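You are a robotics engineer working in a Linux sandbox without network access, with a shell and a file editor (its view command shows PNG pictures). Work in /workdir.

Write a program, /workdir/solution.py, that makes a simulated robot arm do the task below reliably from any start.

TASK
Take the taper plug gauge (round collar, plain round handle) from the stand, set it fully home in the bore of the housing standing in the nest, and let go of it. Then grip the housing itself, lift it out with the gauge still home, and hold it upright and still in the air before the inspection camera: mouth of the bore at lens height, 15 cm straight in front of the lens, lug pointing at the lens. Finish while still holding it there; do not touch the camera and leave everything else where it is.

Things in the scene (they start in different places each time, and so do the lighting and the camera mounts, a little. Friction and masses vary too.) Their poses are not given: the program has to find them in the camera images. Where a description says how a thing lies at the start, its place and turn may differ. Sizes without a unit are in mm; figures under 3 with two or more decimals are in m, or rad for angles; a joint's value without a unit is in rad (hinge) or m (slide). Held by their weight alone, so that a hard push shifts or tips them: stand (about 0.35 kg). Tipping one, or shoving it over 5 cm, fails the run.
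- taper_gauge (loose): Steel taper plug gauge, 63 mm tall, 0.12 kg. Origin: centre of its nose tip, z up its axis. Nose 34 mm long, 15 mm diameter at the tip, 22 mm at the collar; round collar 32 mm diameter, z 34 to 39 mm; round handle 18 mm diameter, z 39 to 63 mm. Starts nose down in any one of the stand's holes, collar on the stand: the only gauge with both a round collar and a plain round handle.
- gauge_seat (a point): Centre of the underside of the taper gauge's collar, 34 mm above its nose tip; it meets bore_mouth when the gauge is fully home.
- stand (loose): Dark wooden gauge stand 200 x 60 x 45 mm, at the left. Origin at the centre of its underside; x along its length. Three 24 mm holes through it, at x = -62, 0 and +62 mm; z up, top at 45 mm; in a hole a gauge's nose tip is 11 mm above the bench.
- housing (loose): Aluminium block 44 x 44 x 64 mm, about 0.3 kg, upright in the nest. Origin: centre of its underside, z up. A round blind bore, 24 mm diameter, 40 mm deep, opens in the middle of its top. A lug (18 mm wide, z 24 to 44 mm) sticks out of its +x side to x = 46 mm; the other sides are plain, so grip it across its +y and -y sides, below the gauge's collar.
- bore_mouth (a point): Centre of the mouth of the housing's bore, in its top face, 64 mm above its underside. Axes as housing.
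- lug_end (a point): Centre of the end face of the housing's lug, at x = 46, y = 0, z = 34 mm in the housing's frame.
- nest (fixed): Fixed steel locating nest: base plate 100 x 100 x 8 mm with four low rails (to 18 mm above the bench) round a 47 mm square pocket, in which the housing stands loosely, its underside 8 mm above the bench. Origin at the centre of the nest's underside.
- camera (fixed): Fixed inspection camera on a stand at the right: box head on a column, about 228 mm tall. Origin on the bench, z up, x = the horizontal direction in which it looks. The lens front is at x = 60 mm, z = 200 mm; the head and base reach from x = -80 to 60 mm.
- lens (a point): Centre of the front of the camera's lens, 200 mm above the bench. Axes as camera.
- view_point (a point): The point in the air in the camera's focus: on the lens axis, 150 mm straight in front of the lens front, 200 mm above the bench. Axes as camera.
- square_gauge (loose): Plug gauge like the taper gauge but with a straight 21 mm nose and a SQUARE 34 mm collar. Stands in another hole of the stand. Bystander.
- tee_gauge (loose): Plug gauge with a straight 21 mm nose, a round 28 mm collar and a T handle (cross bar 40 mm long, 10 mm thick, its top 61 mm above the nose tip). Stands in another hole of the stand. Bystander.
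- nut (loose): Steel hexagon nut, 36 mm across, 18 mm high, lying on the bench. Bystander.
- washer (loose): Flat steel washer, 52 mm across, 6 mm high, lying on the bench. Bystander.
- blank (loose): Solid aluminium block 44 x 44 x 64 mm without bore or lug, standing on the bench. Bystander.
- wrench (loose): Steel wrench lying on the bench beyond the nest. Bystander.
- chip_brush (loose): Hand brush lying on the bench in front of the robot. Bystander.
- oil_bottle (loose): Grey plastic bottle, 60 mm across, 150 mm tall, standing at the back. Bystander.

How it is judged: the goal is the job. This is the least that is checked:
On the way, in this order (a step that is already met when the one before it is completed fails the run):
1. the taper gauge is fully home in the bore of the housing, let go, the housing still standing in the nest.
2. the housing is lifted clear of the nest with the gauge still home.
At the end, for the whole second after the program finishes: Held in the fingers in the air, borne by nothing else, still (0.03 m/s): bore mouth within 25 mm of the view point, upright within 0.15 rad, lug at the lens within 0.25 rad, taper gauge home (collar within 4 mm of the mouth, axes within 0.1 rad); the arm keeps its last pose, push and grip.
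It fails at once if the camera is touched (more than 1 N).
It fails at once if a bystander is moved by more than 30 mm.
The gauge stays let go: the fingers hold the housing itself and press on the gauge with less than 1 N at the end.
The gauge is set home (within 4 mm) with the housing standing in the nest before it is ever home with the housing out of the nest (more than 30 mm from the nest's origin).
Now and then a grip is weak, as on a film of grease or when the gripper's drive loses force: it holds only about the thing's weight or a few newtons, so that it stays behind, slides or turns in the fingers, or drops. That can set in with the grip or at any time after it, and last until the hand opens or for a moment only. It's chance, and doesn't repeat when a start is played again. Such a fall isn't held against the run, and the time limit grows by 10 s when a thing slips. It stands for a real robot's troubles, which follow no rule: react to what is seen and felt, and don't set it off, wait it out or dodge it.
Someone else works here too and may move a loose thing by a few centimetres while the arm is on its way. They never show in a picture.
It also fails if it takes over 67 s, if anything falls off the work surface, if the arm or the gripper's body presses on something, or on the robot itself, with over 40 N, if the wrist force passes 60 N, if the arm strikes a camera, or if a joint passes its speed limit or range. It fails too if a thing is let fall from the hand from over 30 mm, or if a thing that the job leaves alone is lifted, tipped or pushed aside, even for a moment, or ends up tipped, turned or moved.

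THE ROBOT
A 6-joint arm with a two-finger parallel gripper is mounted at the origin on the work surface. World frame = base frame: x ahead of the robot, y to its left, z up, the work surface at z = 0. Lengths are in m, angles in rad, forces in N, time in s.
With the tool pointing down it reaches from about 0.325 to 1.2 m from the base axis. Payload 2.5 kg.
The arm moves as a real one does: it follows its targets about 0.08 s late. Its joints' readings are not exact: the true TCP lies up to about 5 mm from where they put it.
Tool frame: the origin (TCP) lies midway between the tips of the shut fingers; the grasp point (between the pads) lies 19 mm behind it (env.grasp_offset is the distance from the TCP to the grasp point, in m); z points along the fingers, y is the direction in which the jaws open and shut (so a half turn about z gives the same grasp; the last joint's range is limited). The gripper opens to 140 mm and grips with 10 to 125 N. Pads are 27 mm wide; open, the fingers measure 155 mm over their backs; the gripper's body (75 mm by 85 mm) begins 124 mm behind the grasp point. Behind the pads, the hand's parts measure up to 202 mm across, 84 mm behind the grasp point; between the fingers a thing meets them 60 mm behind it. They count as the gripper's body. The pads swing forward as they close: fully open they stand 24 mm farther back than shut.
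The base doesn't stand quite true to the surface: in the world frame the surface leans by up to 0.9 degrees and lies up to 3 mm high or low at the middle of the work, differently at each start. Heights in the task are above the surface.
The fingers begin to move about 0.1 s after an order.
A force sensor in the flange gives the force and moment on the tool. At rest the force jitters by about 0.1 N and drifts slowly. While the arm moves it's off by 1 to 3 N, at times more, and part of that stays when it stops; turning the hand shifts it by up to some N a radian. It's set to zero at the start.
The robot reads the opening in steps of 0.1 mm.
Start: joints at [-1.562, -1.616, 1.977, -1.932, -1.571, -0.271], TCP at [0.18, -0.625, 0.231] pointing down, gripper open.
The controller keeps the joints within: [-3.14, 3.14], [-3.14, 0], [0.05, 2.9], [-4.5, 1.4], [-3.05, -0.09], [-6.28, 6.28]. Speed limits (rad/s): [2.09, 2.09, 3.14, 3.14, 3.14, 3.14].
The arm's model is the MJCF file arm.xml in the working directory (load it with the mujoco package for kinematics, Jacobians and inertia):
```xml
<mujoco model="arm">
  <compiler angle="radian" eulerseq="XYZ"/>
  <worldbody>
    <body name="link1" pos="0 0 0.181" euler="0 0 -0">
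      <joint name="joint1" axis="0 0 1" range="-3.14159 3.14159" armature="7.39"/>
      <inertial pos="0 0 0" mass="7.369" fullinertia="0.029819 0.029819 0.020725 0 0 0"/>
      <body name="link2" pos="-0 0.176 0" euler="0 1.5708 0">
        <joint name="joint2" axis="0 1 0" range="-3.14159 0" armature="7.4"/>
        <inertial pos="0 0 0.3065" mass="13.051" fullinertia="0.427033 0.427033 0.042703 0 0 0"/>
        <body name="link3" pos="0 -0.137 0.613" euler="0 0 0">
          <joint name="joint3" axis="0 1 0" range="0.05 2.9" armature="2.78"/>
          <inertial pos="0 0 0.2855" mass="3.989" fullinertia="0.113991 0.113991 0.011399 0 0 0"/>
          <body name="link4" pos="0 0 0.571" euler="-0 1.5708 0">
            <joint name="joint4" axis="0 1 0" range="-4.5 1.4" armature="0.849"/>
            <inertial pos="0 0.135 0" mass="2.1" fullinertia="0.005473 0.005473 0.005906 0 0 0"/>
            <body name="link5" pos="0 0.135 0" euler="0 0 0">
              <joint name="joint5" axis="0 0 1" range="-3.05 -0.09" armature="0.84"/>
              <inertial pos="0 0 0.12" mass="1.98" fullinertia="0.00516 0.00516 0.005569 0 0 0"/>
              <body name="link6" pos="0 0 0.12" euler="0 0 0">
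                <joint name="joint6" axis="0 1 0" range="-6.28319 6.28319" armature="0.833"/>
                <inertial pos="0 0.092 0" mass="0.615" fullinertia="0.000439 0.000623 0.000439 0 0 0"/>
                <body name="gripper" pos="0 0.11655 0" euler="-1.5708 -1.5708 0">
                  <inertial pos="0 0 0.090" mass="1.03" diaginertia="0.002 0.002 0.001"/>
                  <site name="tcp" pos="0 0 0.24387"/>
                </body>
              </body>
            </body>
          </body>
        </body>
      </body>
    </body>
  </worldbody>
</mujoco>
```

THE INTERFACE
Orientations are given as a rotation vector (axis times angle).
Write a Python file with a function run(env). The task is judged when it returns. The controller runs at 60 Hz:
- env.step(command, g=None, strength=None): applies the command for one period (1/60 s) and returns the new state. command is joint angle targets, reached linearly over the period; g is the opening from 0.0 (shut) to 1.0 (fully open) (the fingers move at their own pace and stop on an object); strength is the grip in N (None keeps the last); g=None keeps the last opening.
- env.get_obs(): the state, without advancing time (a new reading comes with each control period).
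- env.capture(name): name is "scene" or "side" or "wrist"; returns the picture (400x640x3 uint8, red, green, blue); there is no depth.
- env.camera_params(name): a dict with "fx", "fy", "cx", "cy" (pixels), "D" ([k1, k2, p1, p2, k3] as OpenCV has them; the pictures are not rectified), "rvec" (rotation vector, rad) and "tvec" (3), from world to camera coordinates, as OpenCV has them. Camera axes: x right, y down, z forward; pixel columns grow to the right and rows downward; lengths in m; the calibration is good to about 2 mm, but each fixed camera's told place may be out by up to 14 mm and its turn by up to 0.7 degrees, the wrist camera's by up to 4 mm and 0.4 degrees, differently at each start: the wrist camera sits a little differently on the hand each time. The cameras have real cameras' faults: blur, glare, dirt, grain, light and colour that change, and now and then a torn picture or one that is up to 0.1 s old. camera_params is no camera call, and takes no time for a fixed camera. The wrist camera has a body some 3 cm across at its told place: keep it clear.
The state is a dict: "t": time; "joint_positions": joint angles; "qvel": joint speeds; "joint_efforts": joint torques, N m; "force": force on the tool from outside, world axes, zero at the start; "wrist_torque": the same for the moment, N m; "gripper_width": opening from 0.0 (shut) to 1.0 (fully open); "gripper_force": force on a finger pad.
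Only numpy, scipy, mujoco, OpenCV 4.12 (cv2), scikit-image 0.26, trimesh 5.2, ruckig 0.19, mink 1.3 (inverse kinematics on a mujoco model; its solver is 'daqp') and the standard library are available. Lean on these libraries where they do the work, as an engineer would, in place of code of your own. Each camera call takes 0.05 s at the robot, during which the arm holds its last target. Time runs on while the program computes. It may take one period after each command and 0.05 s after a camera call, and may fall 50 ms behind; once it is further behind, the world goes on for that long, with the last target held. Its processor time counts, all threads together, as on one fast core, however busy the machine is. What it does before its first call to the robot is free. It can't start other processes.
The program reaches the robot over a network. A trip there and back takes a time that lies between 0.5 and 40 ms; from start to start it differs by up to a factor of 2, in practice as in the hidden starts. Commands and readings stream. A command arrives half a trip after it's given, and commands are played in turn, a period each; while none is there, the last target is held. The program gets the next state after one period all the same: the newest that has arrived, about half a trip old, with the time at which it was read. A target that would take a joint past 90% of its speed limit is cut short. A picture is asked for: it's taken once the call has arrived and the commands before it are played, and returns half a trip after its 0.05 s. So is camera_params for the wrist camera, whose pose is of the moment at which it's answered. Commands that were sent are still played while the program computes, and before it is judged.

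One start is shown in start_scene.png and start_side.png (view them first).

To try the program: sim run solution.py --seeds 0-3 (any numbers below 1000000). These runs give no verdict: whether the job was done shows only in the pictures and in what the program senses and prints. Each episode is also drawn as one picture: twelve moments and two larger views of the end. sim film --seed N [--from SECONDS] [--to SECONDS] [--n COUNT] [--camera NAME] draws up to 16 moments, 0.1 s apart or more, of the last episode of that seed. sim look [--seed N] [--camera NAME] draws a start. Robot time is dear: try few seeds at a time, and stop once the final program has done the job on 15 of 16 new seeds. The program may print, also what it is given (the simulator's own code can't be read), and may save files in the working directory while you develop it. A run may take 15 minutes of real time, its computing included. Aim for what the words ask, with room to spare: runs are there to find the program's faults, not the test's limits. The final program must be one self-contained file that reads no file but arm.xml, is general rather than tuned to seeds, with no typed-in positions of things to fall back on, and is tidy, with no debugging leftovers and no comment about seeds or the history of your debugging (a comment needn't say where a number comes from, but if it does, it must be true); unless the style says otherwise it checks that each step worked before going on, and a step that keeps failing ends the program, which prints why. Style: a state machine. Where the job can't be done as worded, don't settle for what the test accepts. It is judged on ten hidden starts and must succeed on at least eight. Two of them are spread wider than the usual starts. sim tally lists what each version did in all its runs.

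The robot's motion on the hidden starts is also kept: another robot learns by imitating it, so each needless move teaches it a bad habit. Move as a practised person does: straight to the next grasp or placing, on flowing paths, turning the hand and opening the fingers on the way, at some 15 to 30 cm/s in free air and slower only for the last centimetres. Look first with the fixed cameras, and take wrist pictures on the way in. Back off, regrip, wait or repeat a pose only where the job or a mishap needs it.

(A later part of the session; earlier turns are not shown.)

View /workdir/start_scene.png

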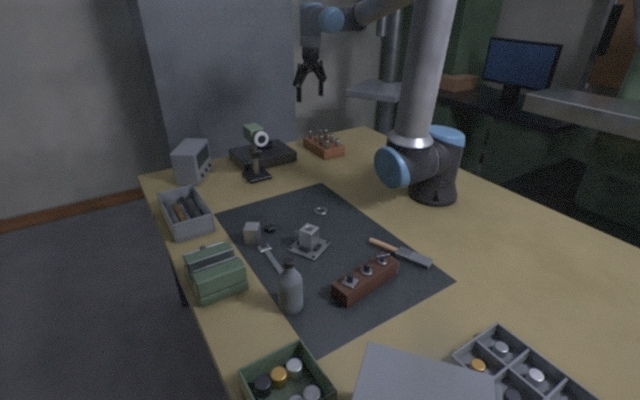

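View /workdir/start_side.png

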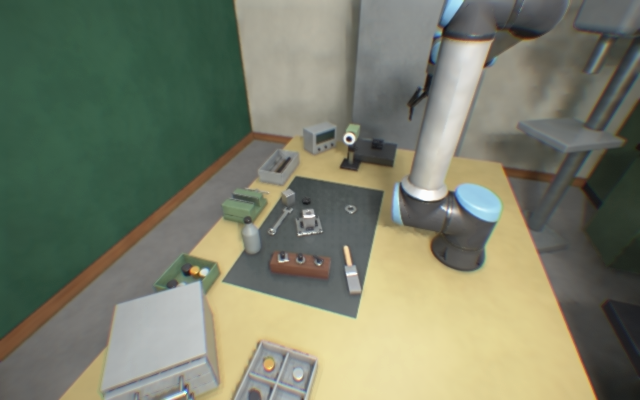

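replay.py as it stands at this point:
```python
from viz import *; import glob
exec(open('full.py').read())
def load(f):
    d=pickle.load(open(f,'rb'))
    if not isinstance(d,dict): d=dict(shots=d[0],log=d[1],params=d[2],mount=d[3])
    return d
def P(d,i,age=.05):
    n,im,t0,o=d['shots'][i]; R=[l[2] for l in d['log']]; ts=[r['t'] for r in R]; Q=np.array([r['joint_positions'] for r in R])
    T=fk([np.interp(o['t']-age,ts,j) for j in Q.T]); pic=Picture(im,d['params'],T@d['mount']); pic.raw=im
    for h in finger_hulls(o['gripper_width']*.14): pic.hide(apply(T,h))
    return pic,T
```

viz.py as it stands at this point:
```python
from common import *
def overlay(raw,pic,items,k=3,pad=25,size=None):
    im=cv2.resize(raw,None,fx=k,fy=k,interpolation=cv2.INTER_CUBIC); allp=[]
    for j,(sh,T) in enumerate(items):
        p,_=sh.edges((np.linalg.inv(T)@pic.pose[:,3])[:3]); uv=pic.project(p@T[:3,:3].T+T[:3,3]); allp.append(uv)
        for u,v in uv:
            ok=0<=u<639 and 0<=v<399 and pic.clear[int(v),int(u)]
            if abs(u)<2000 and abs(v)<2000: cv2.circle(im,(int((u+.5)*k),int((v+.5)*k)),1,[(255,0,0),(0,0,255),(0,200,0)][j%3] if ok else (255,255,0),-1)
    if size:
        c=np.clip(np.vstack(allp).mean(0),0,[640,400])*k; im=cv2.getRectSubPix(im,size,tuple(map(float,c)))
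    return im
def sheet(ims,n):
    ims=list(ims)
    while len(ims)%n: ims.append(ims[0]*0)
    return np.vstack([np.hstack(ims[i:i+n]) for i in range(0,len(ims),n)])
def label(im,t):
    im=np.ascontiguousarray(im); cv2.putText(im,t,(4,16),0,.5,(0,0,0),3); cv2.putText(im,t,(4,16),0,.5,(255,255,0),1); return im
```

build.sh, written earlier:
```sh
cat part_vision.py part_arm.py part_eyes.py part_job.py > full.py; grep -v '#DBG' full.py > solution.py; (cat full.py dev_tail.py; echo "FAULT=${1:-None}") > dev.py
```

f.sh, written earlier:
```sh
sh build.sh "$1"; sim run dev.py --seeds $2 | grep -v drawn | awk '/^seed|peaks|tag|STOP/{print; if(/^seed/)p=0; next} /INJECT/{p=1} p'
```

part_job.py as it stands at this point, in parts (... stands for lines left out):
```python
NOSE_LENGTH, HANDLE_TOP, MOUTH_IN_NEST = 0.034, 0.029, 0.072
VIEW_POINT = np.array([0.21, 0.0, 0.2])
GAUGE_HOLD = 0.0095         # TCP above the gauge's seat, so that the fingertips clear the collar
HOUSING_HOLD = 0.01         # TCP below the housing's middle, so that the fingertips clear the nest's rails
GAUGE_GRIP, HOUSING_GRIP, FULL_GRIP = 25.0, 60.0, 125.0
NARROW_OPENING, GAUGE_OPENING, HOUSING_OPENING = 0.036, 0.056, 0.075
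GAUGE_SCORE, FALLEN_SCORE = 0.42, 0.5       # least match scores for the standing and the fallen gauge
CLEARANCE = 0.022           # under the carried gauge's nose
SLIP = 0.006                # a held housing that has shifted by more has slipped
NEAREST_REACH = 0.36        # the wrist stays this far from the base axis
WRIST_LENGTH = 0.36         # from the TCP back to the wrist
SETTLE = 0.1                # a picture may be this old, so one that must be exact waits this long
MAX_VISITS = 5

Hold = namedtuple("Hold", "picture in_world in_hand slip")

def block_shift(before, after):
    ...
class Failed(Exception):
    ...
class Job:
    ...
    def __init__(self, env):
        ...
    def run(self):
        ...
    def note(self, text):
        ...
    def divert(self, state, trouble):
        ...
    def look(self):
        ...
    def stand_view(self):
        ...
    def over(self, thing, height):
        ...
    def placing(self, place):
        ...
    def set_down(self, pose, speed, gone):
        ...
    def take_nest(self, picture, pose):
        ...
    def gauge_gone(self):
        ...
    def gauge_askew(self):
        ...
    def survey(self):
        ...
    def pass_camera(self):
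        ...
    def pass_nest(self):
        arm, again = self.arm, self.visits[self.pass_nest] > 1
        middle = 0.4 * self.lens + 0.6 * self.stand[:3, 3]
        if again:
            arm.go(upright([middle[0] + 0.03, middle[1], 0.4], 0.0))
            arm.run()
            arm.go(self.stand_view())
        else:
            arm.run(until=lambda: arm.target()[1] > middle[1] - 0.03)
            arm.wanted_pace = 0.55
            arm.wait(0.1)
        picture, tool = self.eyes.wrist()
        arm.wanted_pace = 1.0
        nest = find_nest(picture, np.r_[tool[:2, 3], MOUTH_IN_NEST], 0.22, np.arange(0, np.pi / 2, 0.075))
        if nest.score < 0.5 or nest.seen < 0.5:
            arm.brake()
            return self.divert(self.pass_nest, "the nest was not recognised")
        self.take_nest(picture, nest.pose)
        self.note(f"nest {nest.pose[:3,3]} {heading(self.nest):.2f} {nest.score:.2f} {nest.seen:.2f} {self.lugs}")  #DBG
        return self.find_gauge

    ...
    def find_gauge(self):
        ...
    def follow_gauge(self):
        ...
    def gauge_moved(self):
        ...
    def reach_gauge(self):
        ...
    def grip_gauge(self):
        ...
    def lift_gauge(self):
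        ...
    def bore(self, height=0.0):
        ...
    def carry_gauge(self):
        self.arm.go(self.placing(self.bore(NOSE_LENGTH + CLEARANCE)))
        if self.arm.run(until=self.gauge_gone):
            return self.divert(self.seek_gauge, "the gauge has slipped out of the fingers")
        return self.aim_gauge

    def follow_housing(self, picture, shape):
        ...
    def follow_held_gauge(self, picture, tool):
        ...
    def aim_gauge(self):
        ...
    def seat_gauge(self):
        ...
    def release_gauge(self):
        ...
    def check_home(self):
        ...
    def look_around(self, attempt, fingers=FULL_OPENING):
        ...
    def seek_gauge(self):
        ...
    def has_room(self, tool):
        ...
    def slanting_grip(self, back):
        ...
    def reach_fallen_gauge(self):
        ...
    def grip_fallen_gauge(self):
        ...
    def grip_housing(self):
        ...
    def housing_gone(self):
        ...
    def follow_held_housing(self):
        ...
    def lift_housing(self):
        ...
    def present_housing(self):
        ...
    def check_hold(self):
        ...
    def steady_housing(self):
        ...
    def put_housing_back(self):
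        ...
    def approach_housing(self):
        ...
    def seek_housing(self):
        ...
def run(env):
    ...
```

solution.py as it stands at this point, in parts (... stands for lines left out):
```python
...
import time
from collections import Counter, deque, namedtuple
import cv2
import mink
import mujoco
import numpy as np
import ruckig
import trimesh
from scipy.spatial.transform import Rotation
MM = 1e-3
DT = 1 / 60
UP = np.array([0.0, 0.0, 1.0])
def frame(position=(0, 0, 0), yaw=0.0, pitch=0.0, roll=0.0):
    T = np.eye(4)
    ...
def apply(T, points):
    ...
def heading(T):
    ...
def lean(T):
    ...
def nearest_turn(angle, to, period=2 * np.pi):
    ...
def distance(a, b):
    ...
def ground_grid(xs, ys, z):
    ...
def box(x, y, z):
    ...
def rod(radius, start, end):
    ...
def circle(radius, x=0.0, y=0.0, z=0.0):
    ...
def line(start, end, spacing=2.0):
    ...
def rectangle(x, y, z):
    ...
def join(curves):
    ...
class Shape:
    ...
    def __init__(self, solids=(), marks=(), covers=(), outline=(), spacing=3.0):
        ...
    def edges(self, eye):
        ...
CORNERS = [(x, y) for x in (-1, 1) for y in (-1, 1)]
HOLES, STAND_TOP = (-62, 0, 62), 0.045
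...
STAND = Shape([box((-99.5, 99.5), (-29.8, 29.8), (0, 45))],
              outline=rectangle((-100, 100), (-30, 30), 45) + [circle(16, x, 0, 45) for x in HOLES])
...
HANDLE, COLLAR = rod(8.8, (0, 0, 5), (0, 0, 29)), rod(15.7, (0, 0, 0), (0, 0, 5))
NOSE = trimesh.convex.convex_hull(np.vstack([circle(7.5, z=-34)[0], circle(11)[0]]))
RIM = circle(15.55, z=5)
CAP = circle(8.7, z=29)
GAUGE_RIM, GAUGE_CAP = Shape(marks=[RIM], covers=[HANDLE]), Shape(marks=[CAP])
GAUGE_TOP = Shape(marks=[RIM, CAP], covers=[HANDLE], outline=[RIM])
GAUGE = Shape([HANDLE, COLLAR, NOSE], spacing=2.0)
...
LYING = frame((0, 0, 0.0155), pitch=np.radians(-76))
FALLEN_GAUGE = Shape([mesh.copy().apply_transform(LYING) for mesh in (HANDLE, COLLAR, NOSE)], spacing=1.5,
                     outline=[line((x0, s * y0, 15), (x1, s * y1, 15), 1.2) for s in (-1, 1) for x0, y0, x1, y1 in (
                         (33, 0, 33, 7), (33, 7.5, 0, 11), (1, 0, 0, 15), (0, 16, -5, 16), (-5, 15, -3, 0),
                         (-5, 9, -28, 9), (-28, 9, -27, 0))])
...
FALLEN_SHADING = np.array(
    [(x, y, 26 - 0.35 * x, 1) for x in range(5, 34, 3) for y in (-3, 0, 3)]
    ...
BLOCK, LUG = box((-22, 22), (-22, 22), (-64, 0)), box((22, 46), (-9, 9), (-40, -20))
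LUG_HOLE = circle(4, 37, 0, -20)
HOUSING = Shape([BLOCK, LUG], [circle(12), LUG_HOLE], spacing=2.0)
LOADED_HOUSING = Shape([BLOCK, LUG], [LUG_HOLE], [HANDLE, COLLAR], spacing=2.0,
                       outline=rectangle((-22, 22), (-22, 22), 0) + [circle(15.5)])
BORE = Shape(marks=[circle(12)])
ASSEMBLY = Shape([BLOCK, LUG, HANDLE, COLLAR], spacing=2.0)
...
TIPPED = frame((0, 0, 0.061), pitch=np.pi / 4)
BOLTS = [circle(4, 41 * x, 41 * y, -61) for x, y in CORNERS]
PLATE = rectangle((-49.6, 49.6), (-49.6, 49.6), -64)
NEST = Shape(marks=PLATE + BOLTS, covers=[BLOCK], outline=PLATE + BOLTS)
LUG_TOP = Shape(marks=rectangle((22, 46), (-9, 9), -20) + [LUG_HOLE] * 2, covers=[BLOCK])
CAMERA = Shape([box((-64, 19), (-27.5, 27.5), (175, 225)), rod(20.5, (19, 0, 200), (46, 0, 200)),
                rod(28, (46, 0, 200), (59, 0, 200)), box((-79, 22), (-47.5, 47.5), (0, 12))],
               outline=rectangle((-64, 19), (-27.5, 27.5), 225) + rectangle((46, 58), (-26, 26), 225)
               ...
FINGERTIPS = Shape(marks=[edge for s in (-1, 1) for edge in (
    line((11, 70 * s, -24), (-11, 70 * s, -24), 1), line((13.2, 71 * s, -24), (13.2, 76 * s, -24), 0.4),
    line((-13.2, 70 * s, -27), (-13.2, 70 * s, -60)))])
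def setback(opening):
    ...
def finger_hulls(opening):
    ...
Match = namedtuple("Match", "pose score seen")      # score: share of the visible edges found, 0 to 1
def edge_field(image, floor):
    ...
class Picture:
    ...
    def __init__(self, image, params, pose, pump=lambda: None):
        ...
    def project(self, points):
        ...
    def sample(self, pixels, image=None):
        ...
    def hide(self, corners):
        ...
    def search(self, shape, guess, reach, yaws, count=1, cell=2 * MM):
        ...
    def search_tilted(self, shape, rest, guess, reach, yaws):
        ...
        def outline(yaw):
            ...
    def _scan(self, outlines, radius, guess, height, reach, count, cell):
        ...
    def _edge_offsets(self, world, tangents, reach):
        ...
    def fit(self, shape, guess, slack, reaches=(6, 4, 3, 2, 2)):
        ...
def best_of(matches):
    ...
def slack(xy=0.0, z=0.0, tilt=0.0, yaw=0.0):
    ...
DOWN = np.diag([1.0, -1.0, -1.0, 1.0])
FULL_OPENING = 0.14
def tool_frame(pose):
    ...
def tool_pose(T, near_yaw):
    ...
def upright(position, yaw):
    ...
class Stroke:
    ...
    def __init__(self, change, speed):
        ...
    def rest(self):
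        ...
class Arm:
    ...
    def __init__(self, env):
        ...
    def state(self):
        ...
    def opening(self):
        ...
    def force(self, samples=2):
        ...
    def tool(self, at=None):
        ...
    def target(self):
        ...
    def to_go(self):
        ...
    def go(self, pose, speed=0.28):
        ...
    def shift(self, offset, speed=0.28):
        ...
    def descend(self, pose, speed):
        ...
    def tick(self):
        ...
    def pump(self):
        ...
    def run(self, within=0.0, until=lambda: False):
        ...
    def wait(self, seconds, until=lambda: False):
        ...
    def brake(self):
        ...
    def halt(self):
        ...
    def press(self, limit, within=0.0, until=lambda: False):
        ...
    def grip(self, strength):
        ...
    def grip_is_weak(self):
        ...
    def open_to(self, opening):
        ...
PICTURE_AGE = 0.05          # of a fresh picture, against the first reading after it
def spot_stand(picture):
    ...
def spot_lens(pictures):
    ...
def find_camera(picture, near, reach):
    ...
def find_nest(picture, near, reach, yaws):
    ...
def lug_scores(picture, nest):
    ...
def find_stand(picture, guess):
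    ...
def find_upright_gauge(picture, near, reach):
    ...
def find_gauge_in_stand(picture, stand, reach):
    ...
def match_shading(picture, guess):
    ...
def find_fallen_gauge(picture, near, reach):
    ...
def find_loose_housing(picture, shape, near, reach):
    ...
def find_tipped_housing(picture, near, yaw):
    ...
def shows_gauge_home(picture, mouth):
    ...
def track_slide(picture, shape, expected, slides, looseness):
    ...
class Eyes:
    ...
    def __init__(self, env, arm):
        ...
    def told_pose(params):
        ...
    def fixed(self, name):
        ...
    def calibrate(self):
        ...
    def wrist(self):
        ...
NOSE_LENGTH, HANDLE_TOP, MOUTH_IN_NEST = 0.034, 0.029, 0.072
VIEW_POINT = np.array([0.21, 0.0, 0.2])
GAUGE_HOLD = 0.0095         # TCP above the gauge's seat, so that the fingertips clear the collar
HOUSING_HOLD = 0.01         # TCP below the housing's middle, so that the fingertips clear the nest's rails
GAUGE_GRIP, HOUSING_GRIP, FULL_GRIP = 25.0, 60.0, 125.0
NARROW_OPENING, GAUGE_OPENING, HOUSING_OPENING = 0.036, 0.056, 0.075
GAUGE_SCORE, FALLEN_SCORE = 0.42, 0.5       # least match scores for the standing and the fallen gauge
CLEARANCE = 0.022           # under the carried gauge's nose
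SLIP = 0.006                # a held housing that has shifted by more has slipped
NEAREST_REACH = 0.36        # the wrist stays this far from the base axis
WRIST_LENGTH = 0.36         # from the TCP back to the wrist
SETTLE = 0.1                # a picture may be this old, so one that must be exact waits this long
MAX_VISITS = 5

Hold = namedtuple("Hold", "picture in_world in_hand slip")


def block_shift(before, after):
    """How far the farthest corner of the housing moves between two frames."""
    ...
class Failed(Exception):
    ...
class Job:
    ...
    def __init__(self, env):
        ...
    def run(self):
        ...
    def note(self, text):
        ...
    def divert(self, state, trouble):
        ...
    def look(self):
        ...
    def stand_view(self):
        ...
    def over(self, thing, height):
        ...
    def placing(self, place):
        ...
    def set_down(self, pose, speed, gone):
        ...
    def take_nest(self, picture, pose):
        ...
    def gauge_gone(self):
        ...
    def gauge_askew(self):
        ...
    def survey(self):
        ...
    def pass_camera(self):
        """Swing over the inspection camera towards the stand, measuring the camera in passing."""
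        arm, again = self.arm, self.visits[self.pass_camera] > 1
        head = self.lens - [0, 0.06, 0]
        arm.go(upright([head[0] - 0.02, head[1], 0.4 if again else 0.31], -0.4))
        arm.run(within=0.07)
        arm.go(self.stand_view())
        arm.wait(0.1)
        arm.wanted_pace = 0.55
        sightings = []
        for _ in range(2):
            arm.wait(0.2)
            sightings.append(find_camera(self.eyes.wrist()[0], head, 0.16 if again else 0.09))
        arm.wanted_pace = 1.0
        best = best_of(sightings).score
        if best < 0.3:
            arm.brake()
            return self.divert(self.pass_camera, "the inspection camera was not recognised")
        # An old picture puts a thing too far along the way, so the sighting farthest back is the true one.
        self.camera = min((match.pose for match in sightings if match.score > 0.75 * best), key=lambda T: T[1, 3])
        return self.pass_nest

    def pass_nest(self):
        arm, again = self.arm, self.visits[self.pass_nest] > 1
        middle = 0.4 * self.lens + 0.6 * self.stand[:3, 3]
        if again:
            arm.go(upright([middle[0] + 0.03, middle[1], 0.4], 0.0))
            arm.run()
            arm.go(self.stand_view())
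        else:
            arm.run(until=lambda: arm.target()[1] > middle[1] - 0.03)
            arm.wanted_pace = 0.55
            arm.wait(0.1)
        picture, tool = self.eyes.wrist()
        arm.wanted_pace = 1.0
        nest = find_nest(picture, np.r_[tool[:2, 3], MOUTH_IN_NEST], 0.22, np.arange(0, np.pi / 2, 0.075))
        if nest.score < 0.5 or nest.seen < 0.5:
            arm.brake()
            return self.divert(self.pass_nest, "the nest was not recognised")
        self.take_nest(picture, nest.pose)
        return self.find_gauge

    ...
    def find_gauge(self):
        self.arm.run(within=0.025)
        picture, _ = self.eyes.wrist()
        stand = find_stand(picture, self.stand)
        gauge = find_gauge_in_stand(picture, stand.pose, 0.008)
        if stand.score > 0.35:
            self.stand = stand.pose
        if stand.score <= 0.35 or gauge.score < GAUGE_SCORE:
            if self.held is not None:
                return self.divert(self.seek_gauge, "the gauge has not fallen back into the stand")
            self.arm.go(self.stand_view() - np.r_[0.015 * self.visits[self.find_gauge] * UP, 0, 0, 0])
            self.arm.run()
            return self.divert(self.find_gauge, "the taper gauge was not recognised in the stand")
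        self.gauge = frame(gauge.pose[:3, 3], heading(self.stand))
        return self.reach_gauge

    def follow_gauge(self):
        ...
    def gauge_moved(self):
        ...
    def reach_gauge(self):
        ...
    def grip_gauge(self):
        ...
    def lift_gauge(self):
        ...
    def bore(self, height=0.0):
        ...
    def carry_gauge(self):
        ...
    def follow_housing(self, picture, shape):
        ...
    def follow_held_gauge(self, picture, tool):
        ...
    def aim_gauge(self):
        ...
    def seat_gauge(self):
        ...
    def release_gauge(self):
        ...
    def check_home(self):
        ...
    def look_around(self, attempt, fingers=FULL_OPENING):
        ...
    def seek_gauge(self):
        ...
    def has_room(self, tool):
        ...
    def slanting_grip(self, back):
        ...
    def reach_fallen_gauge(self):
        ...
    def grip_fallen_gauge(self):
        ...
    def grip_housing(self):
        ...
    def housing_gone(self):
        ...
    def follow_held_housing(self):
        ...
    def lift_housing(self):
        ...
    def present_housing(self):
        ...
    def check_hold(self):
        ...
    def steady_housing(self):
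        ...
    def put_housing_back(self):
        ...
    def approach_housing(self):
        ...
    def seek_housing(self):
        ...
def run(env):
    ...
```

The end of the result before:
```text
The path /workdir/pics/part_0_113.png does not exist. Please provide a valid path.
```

```bash
cd /workdir; python - <<'E'
def rep(s,a,b):
    assert s.count(a)==1,(a,s.count(a)); return s.replace(a,b)
s=open('part_job.py').read()
s=rep(s,'''        self.arm.go(self.placing(self.bore(NOSE_LENGTH + CLEARANCE)))
        if self.arm.run(until=self.gauge_gone):
            return self.divert(self.seek_gauge, "the gauge has slipped out of the fingers")
        return self.aim_gauge
''','''        """Carry it low; a path that lies far out curves towards the robot, away from tall things at the back."""
        arm = self.arm
        above = self.placing(self.bore(NOSE_LENGTH + CLEARANCE))
        halfway = (arm.goal + above) / 2
        halfway[0] -= np.clip(halfway[0] - CARRY_REACH, 0.0, 0.2 * distance(arm.goal[:2], above[:2]))
        for pose, blend in ((halfway, 0.065), (above, 0.0)):
            arm.go(pose)
            if arm.run(blend, self.gauge_gone):
                return self.divert(self.seek_gauge, "the gauge has slipped out of the fingers")
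        return self.aim_gauge
''')
s=rep(s,"NEAREST_REACH = 0.36 ","CARRY_REACH = 0.5           # a carry whose middle lies farther ahead of the base is curved\nNEAREST_REACH = 0.36 ")
s=rep(s,"middle[0] + 0.03, middle[1], 0.4","middle[0] + 0.08, middle[1], 0.4")
open('part_job.py','w').write(s)
E
sh build.sh; sim run dev.py --seeds 113 | grep -E 'tag|peaks|held before|STOP|touched|gave'; python - <<'E'
from replay import *; import os
d=load(max(glob.glob('data/r_*'),key=os.path.getmtime))
ts=np.array([l[2]['t'] for l in d['log']]); X=np.array([fk(l[2]['joint_positions'])[:3,3] for l in d['log']])
v=np.linalg.norm(X[2:]-X[:-2],axis=1)/(ts[2:]-ts[:-2]+1e-9)
im=np.full((760,1500,3),255,'u1')
cv2.polylines(im,[np.int32(np.c_[ts[1:-1]*90+20,300-v*800])],False,(0,0,200),1)
for y in (0,.15,.3): cv2.line(im,(0,int(300-y*800)),(1500,int(300-y*800)),(200,200,200))
cv2.polylines(im,[np.int32(np.c_[350-X[:,1]*600,800-X[:,0]*600])],False,(200,0,0),1); cv2.circle(im,(int(350-.119*600),int(800-.6255*600)),18,(0,120,0))
cv2.polylines(im,[np.int32(np.c_[1050-X[:,1]*650,700-X[:,2]*900])],False,(200,0,0),1); save('t.png',im)
low=X[X[:,2]<.17]; print('nearest to bottle axis',np.linalg.norm(low[:,:2]-[.6255,.119],axis=1).min())
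E
```

View /workdir/t.png

```text
  peaks (forces smoothed over 0.04 s; joint_speed as a share of its limit): {'wrist_N': 10.46, 'joint_speed': 0.25}
    tag 8689
     11.7 s  touched at -2.1
     14.9 s  the housing is held before the camera with the gauge home
nearest to bottle axis 0.09124828308545153
```

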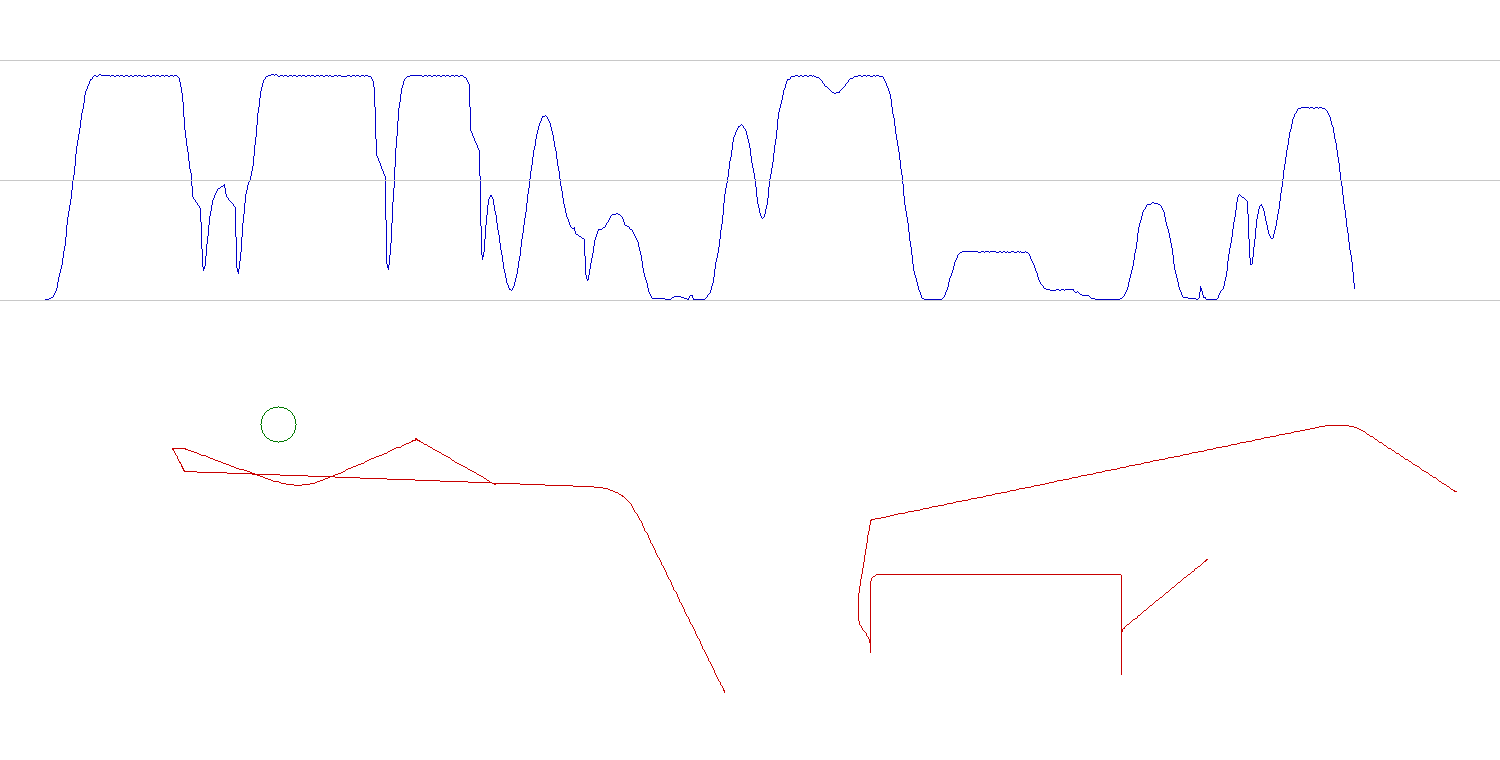

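```bash
cd /workdir; python - <<'E'
def rep(s,a,b):
    assert s.count(a)==1,(a,s.count(a)); return s.replace(a,b)
s=open('part_job.py').read()
s=rep(s,'''        self.arm.run(within=0.025)
        picture, _ = self.eyes.wrist()
        stand = find_stand(picture, self.stand)
        gauge = find_gauge_in_stand(picture, stand.pose, 0.008)
''','''        arm = self.arm
        arm.run(within=0.06)
        arm.wanted_pace = LOOKING_PACE
        arm.wait(0.1)
        picture, _ = self.eyes.wrist()
        stand = find_stand(picture, self.stand)
        gauge = find_gauge_in_stand(picture, stand.pose, 0.008)
        arm.wanted_pace = 1.0
''')
s=rep(s,'''            self.arm.go(self.stand_view() - np.r_[0.015 * self.visits[self.find_gauge] * UP, 0, 0, 0])
            self.arm.run()
''','''            arm.go(self.stand_view() - np.r_[0.007 * self.visits[self.find_gauge] * UP, 0, 0, 0])
            arm.run()
''')
s=s.replace("wanted_pace = 0.55","wanted_pace = LOOKING_PACE")
s=rep(s,"MAX_VISITS = 5","LOOKING_PACE = 0.55         # share of full speed while pictures are taken in passing\nMAX_VISITS = 5")
open('part_job.py','w').write(s)
E
sh build.sh; awk 'length>120' solution.py; grep -c -i -E 'dbg|seed' solution.py; for r in 200-207 208-215; do sim run solution.py --seeds $r | grep -v -E '^ +[0-9.]+ s  [a-z_]+$|printed|drawn'; done; python - <<'E'
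from viz import *; import glob
ims=[]
for s in range(200,216):
    im=cv2.imread(glob.glob(f'pics/film_*_{s}.png')[0])[...,::-1]
    ims.append(label(np.hstack([im[825:1125,200:420],im[745:1045,770:1040]]),str(s)))
save('t.png',sheet(ims,4))
E
```

View /workdir/t.png

```text
0
seed 200: ran (15.86 s)
  peaks (forces smoothed over 0.04 s; joint_speed as a share of its limit): {'wrist_N': 10.76, 'joint_speed': 0.32}
     14.5 s  the housing is held before the camera with the gauge home
seed 201: ran (15.83 s)
  peaks (forces smoothed over 0.04 s; joint_speed as a share of its limit): {'wrist_N': 14.47, 'joint_speed': 0.31}
     14.5 s  the housing is held before the camera with the gauge home
seed 202: ran (16.67 s)
  peaks (forces smoothed over 0.04 s; joint_speed as a share of its limit): {'wrist_N': 12.49, 'joint_speed': 0.75}
     15.3 s  the housing is held before the camera with the gauge home
seed 203: ran (16.88 s)
  peaks (forces smoothed over 0.04 s; joint_speed as a share of its limit): {'wrist_N': 14.29, 'joint_speed': 0.27}
     15.6 s  the housing is held before the camera with the gauge home
seed 204: ran (16.46 s)
  peaks (forces smoothed over 0.04 s; joint_speed as a share of its limit): {'wrist_N': 11.58, 'joint_speed': 0.33}
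     15.1 s  the housing is held before the camera with the gauge home
seed 205: ran (16.07 s)
  peaks (forces smoothed over 0.04 s; joint_speed as a share of its limit): {'wrist_N': 14.01, 'joint_speed': 0.28}
     14.8 s  the housing is held before the camera with the gauge home
seed 206: ran (16.36 s)
  peaks (forces smoothed over 0.04 s; joint_speed as a share of its limit): {'wrist_N': 13.0, 'joint_speed': 0.37}
     15.0 s  the housing is held before the camera with the gauge home
seed 207: ran (16.7 s)
  peaks (forces smoothed over 0.04 s; joint_speed as a share of its limit): {'wrist_N': 11.5, 'joint_speed': 0.3}
     15.4 s  the housing is held before the camera with the gauge home
8 run
seed 208: ran (16.22 s)
  peaks (forces smoothed over 0.04 s; joint_speed as a share of its limit): {'wrist_N': 13.87, 'joint_speed': 0.3}
     14.9 s  the housing is held before the camera with the gauge home
seed 209: ran (16.5 s)
  peaks (forces smoothed over 0.04 s; joint_speed as a share of its limit): {'wrist_N': 13.07, 'joint_speed': 0.29}
     15.2 s  the housing is held before the camera with the gauge home
seed 210: ran (16.11 s)
  peaks (forces smoothed over 0.04 s; joint_speed as a share of its limit): {'wrist_N': 14.93, 'joint_speed': 0.3}
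     14.8 s  the housing is held before the camera with the gauge home
seed 211: ran (16.74 s)
  peaks (forces smoothed over 0.04 s; joint_speed as a share of its limit): {'wrist_N': 10.64, 'joint_speed': 0.49}
     15.4 s  the housing is held before the camera with the gauge home
seed 212: ran (16.14 s)
  peaks (forces smoothed over 0.04 s; joint_speed as a share of its limit): {'wrist_N': 14.42, 'joint_speed': 0.31}
     14.8 s  the housing is held before the camera with the gauge home
seed 213: ran (16.13 s)
  peaks (forces smoothed over 0.04 s; joint_speed as a share of its limit): {'wrist_N': 15.46, 'joint_speed': 0.33}
     14.8 s  the housing is held before the camera with the gauge home
seed 214: ran (16.64 s)
  peaks (forces smoothed over 0.04 s; joint_speed as a share of its limit): {'wrist_N': 11.22, 'joint_speed': 0.26}
     15.3 s  the housing is held before the camera with the gauge home
seed 215: ran (15.76 s)
  peaks (forces smoothed over 0.04 s; joint_speed as a share of its limit): {'wrist_N': 12.12, 'joint_speed': 0.29}
     14.4 s  the housing is held before the camera with the gauge home
8 run
```

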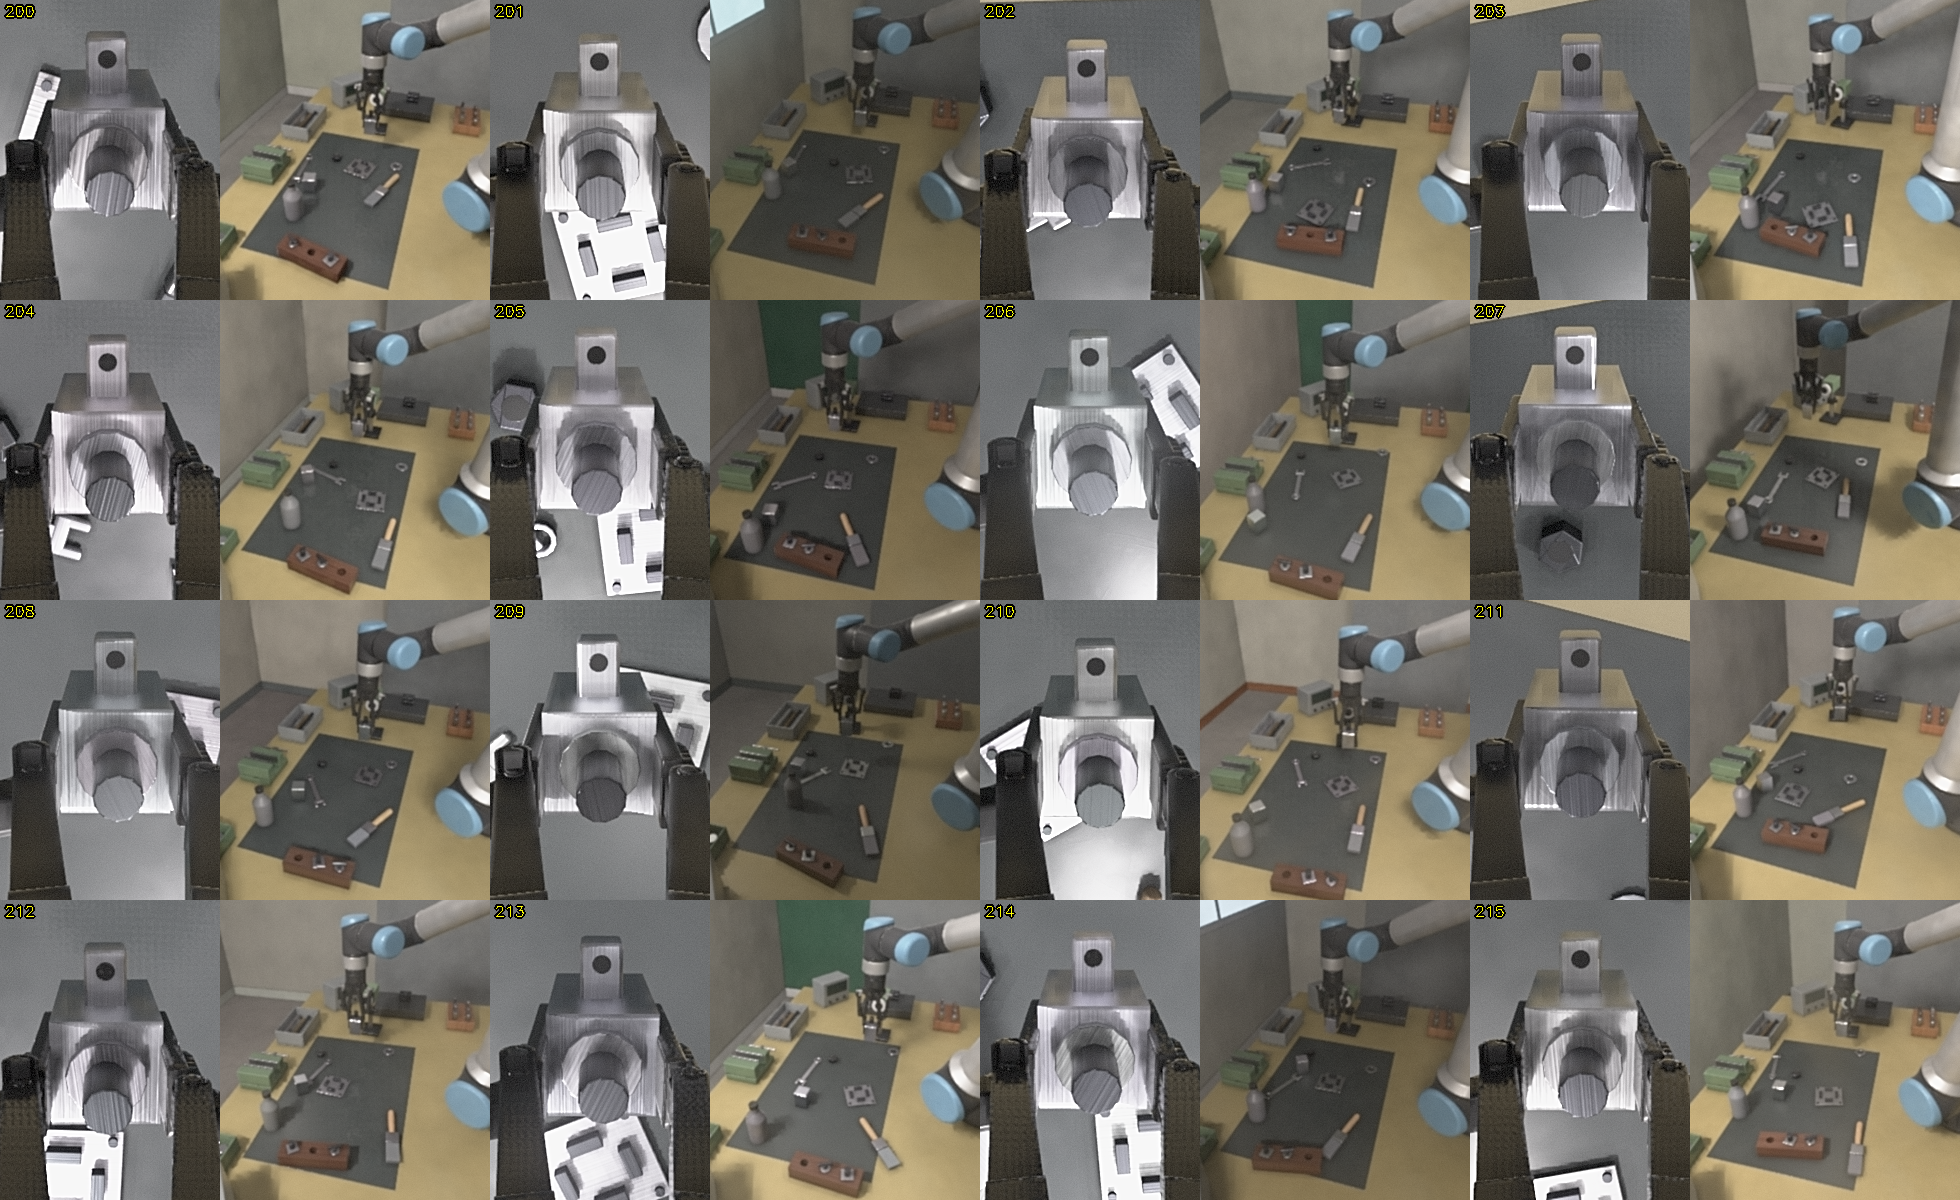

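```bash
cd /workdir; mkdir -p dev; mv part_*.py probe*.py t*.py t*.png dev.py dev_tail.py full.py common.py viz.py replay.py build.sh f.sh data dev/; rm -rf __pycache__; ls; grep -n -E 'open\(|from_xml_path|^import|^from' solution.py; sim tally solution.py | tail -12
```

```text
arm.xml
dev
pics
solution.py
start_scene.png
start_side.png
12:import time
13:from collections import Counter, deque, namedtuple
15:import cv2
16:import mink
17:import mujoco
18:import numpy as np
19:import ruckig
20:import trimesh
21:from scipy.spatial.transform import Rotation
381:        model = mujoco.MjModel.from_xml_path("arm.xml")
version 11, dev.py: 1 runs, on seeds 27; peak wrist force 12 N, highest fall 0 mm, largest shift of a thing to be left alone 0 mm
version 12, dev.py: 1 runs, on seeds 28; peak wrist force 16 N, highest fall 3 mm, largest shift of a thing to be left alone 0 mm
version 13, dev.py: 1 runs, on seeds 25; peak wrist force 13 N, highest fall 59 mm, largest shift of a thing to be left alone 0 mm
version 14, dev.py: 1 runs, on seeds 29; peak wrist force 15 N, highest fall 3 mm, largest shift of a thing to be left alone 0 mm
version 15, dev.py: 1 runs, on seeds 30; peak wrist force 16 N, highest fall 15 mm, largest shift of a thing to be left alone 0 mm
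version 16, dev.py: 1 runs, on seeds 28; peak wrist force 17 N, highest fall 6 mm, largest shift of a thing to be left alone 0 mm
version 17, dev.py: 1 runs, on seeds 31; peak wrist force 11 N, highest fall 38 mm, largest shift of a thing to be left alone 0 mm
version 18, dev.py: 1 runs, on seeds 25; peak wrist force 11 N, highest fall 42 mm, largest shift of a thing to be left alone 0 mm
version 19, dev.py: 1 runs, on seeds 26; peak wrist force 13 N, highest fall 59 mm, largest shift of a thing to be left alone 0 mm
version 20, solution.py: 16 runs, on seeds 100-115; peak wrist force 19 N, highest fall 0 mm, largest shift of a thing to be left alone 0 mm
version 21, dev.py: 1 runs, on seeds 113; peak wrist force 10 N, highest fall 0 mm, largest shift of a thing to be left alone 0 mm
version 22, solution.py as it stands: 16 runs, on seeds 200-215; peak wrist force 16 N, highest fall 0 mm, largest shift of a thing to be left alone 0 mm
```

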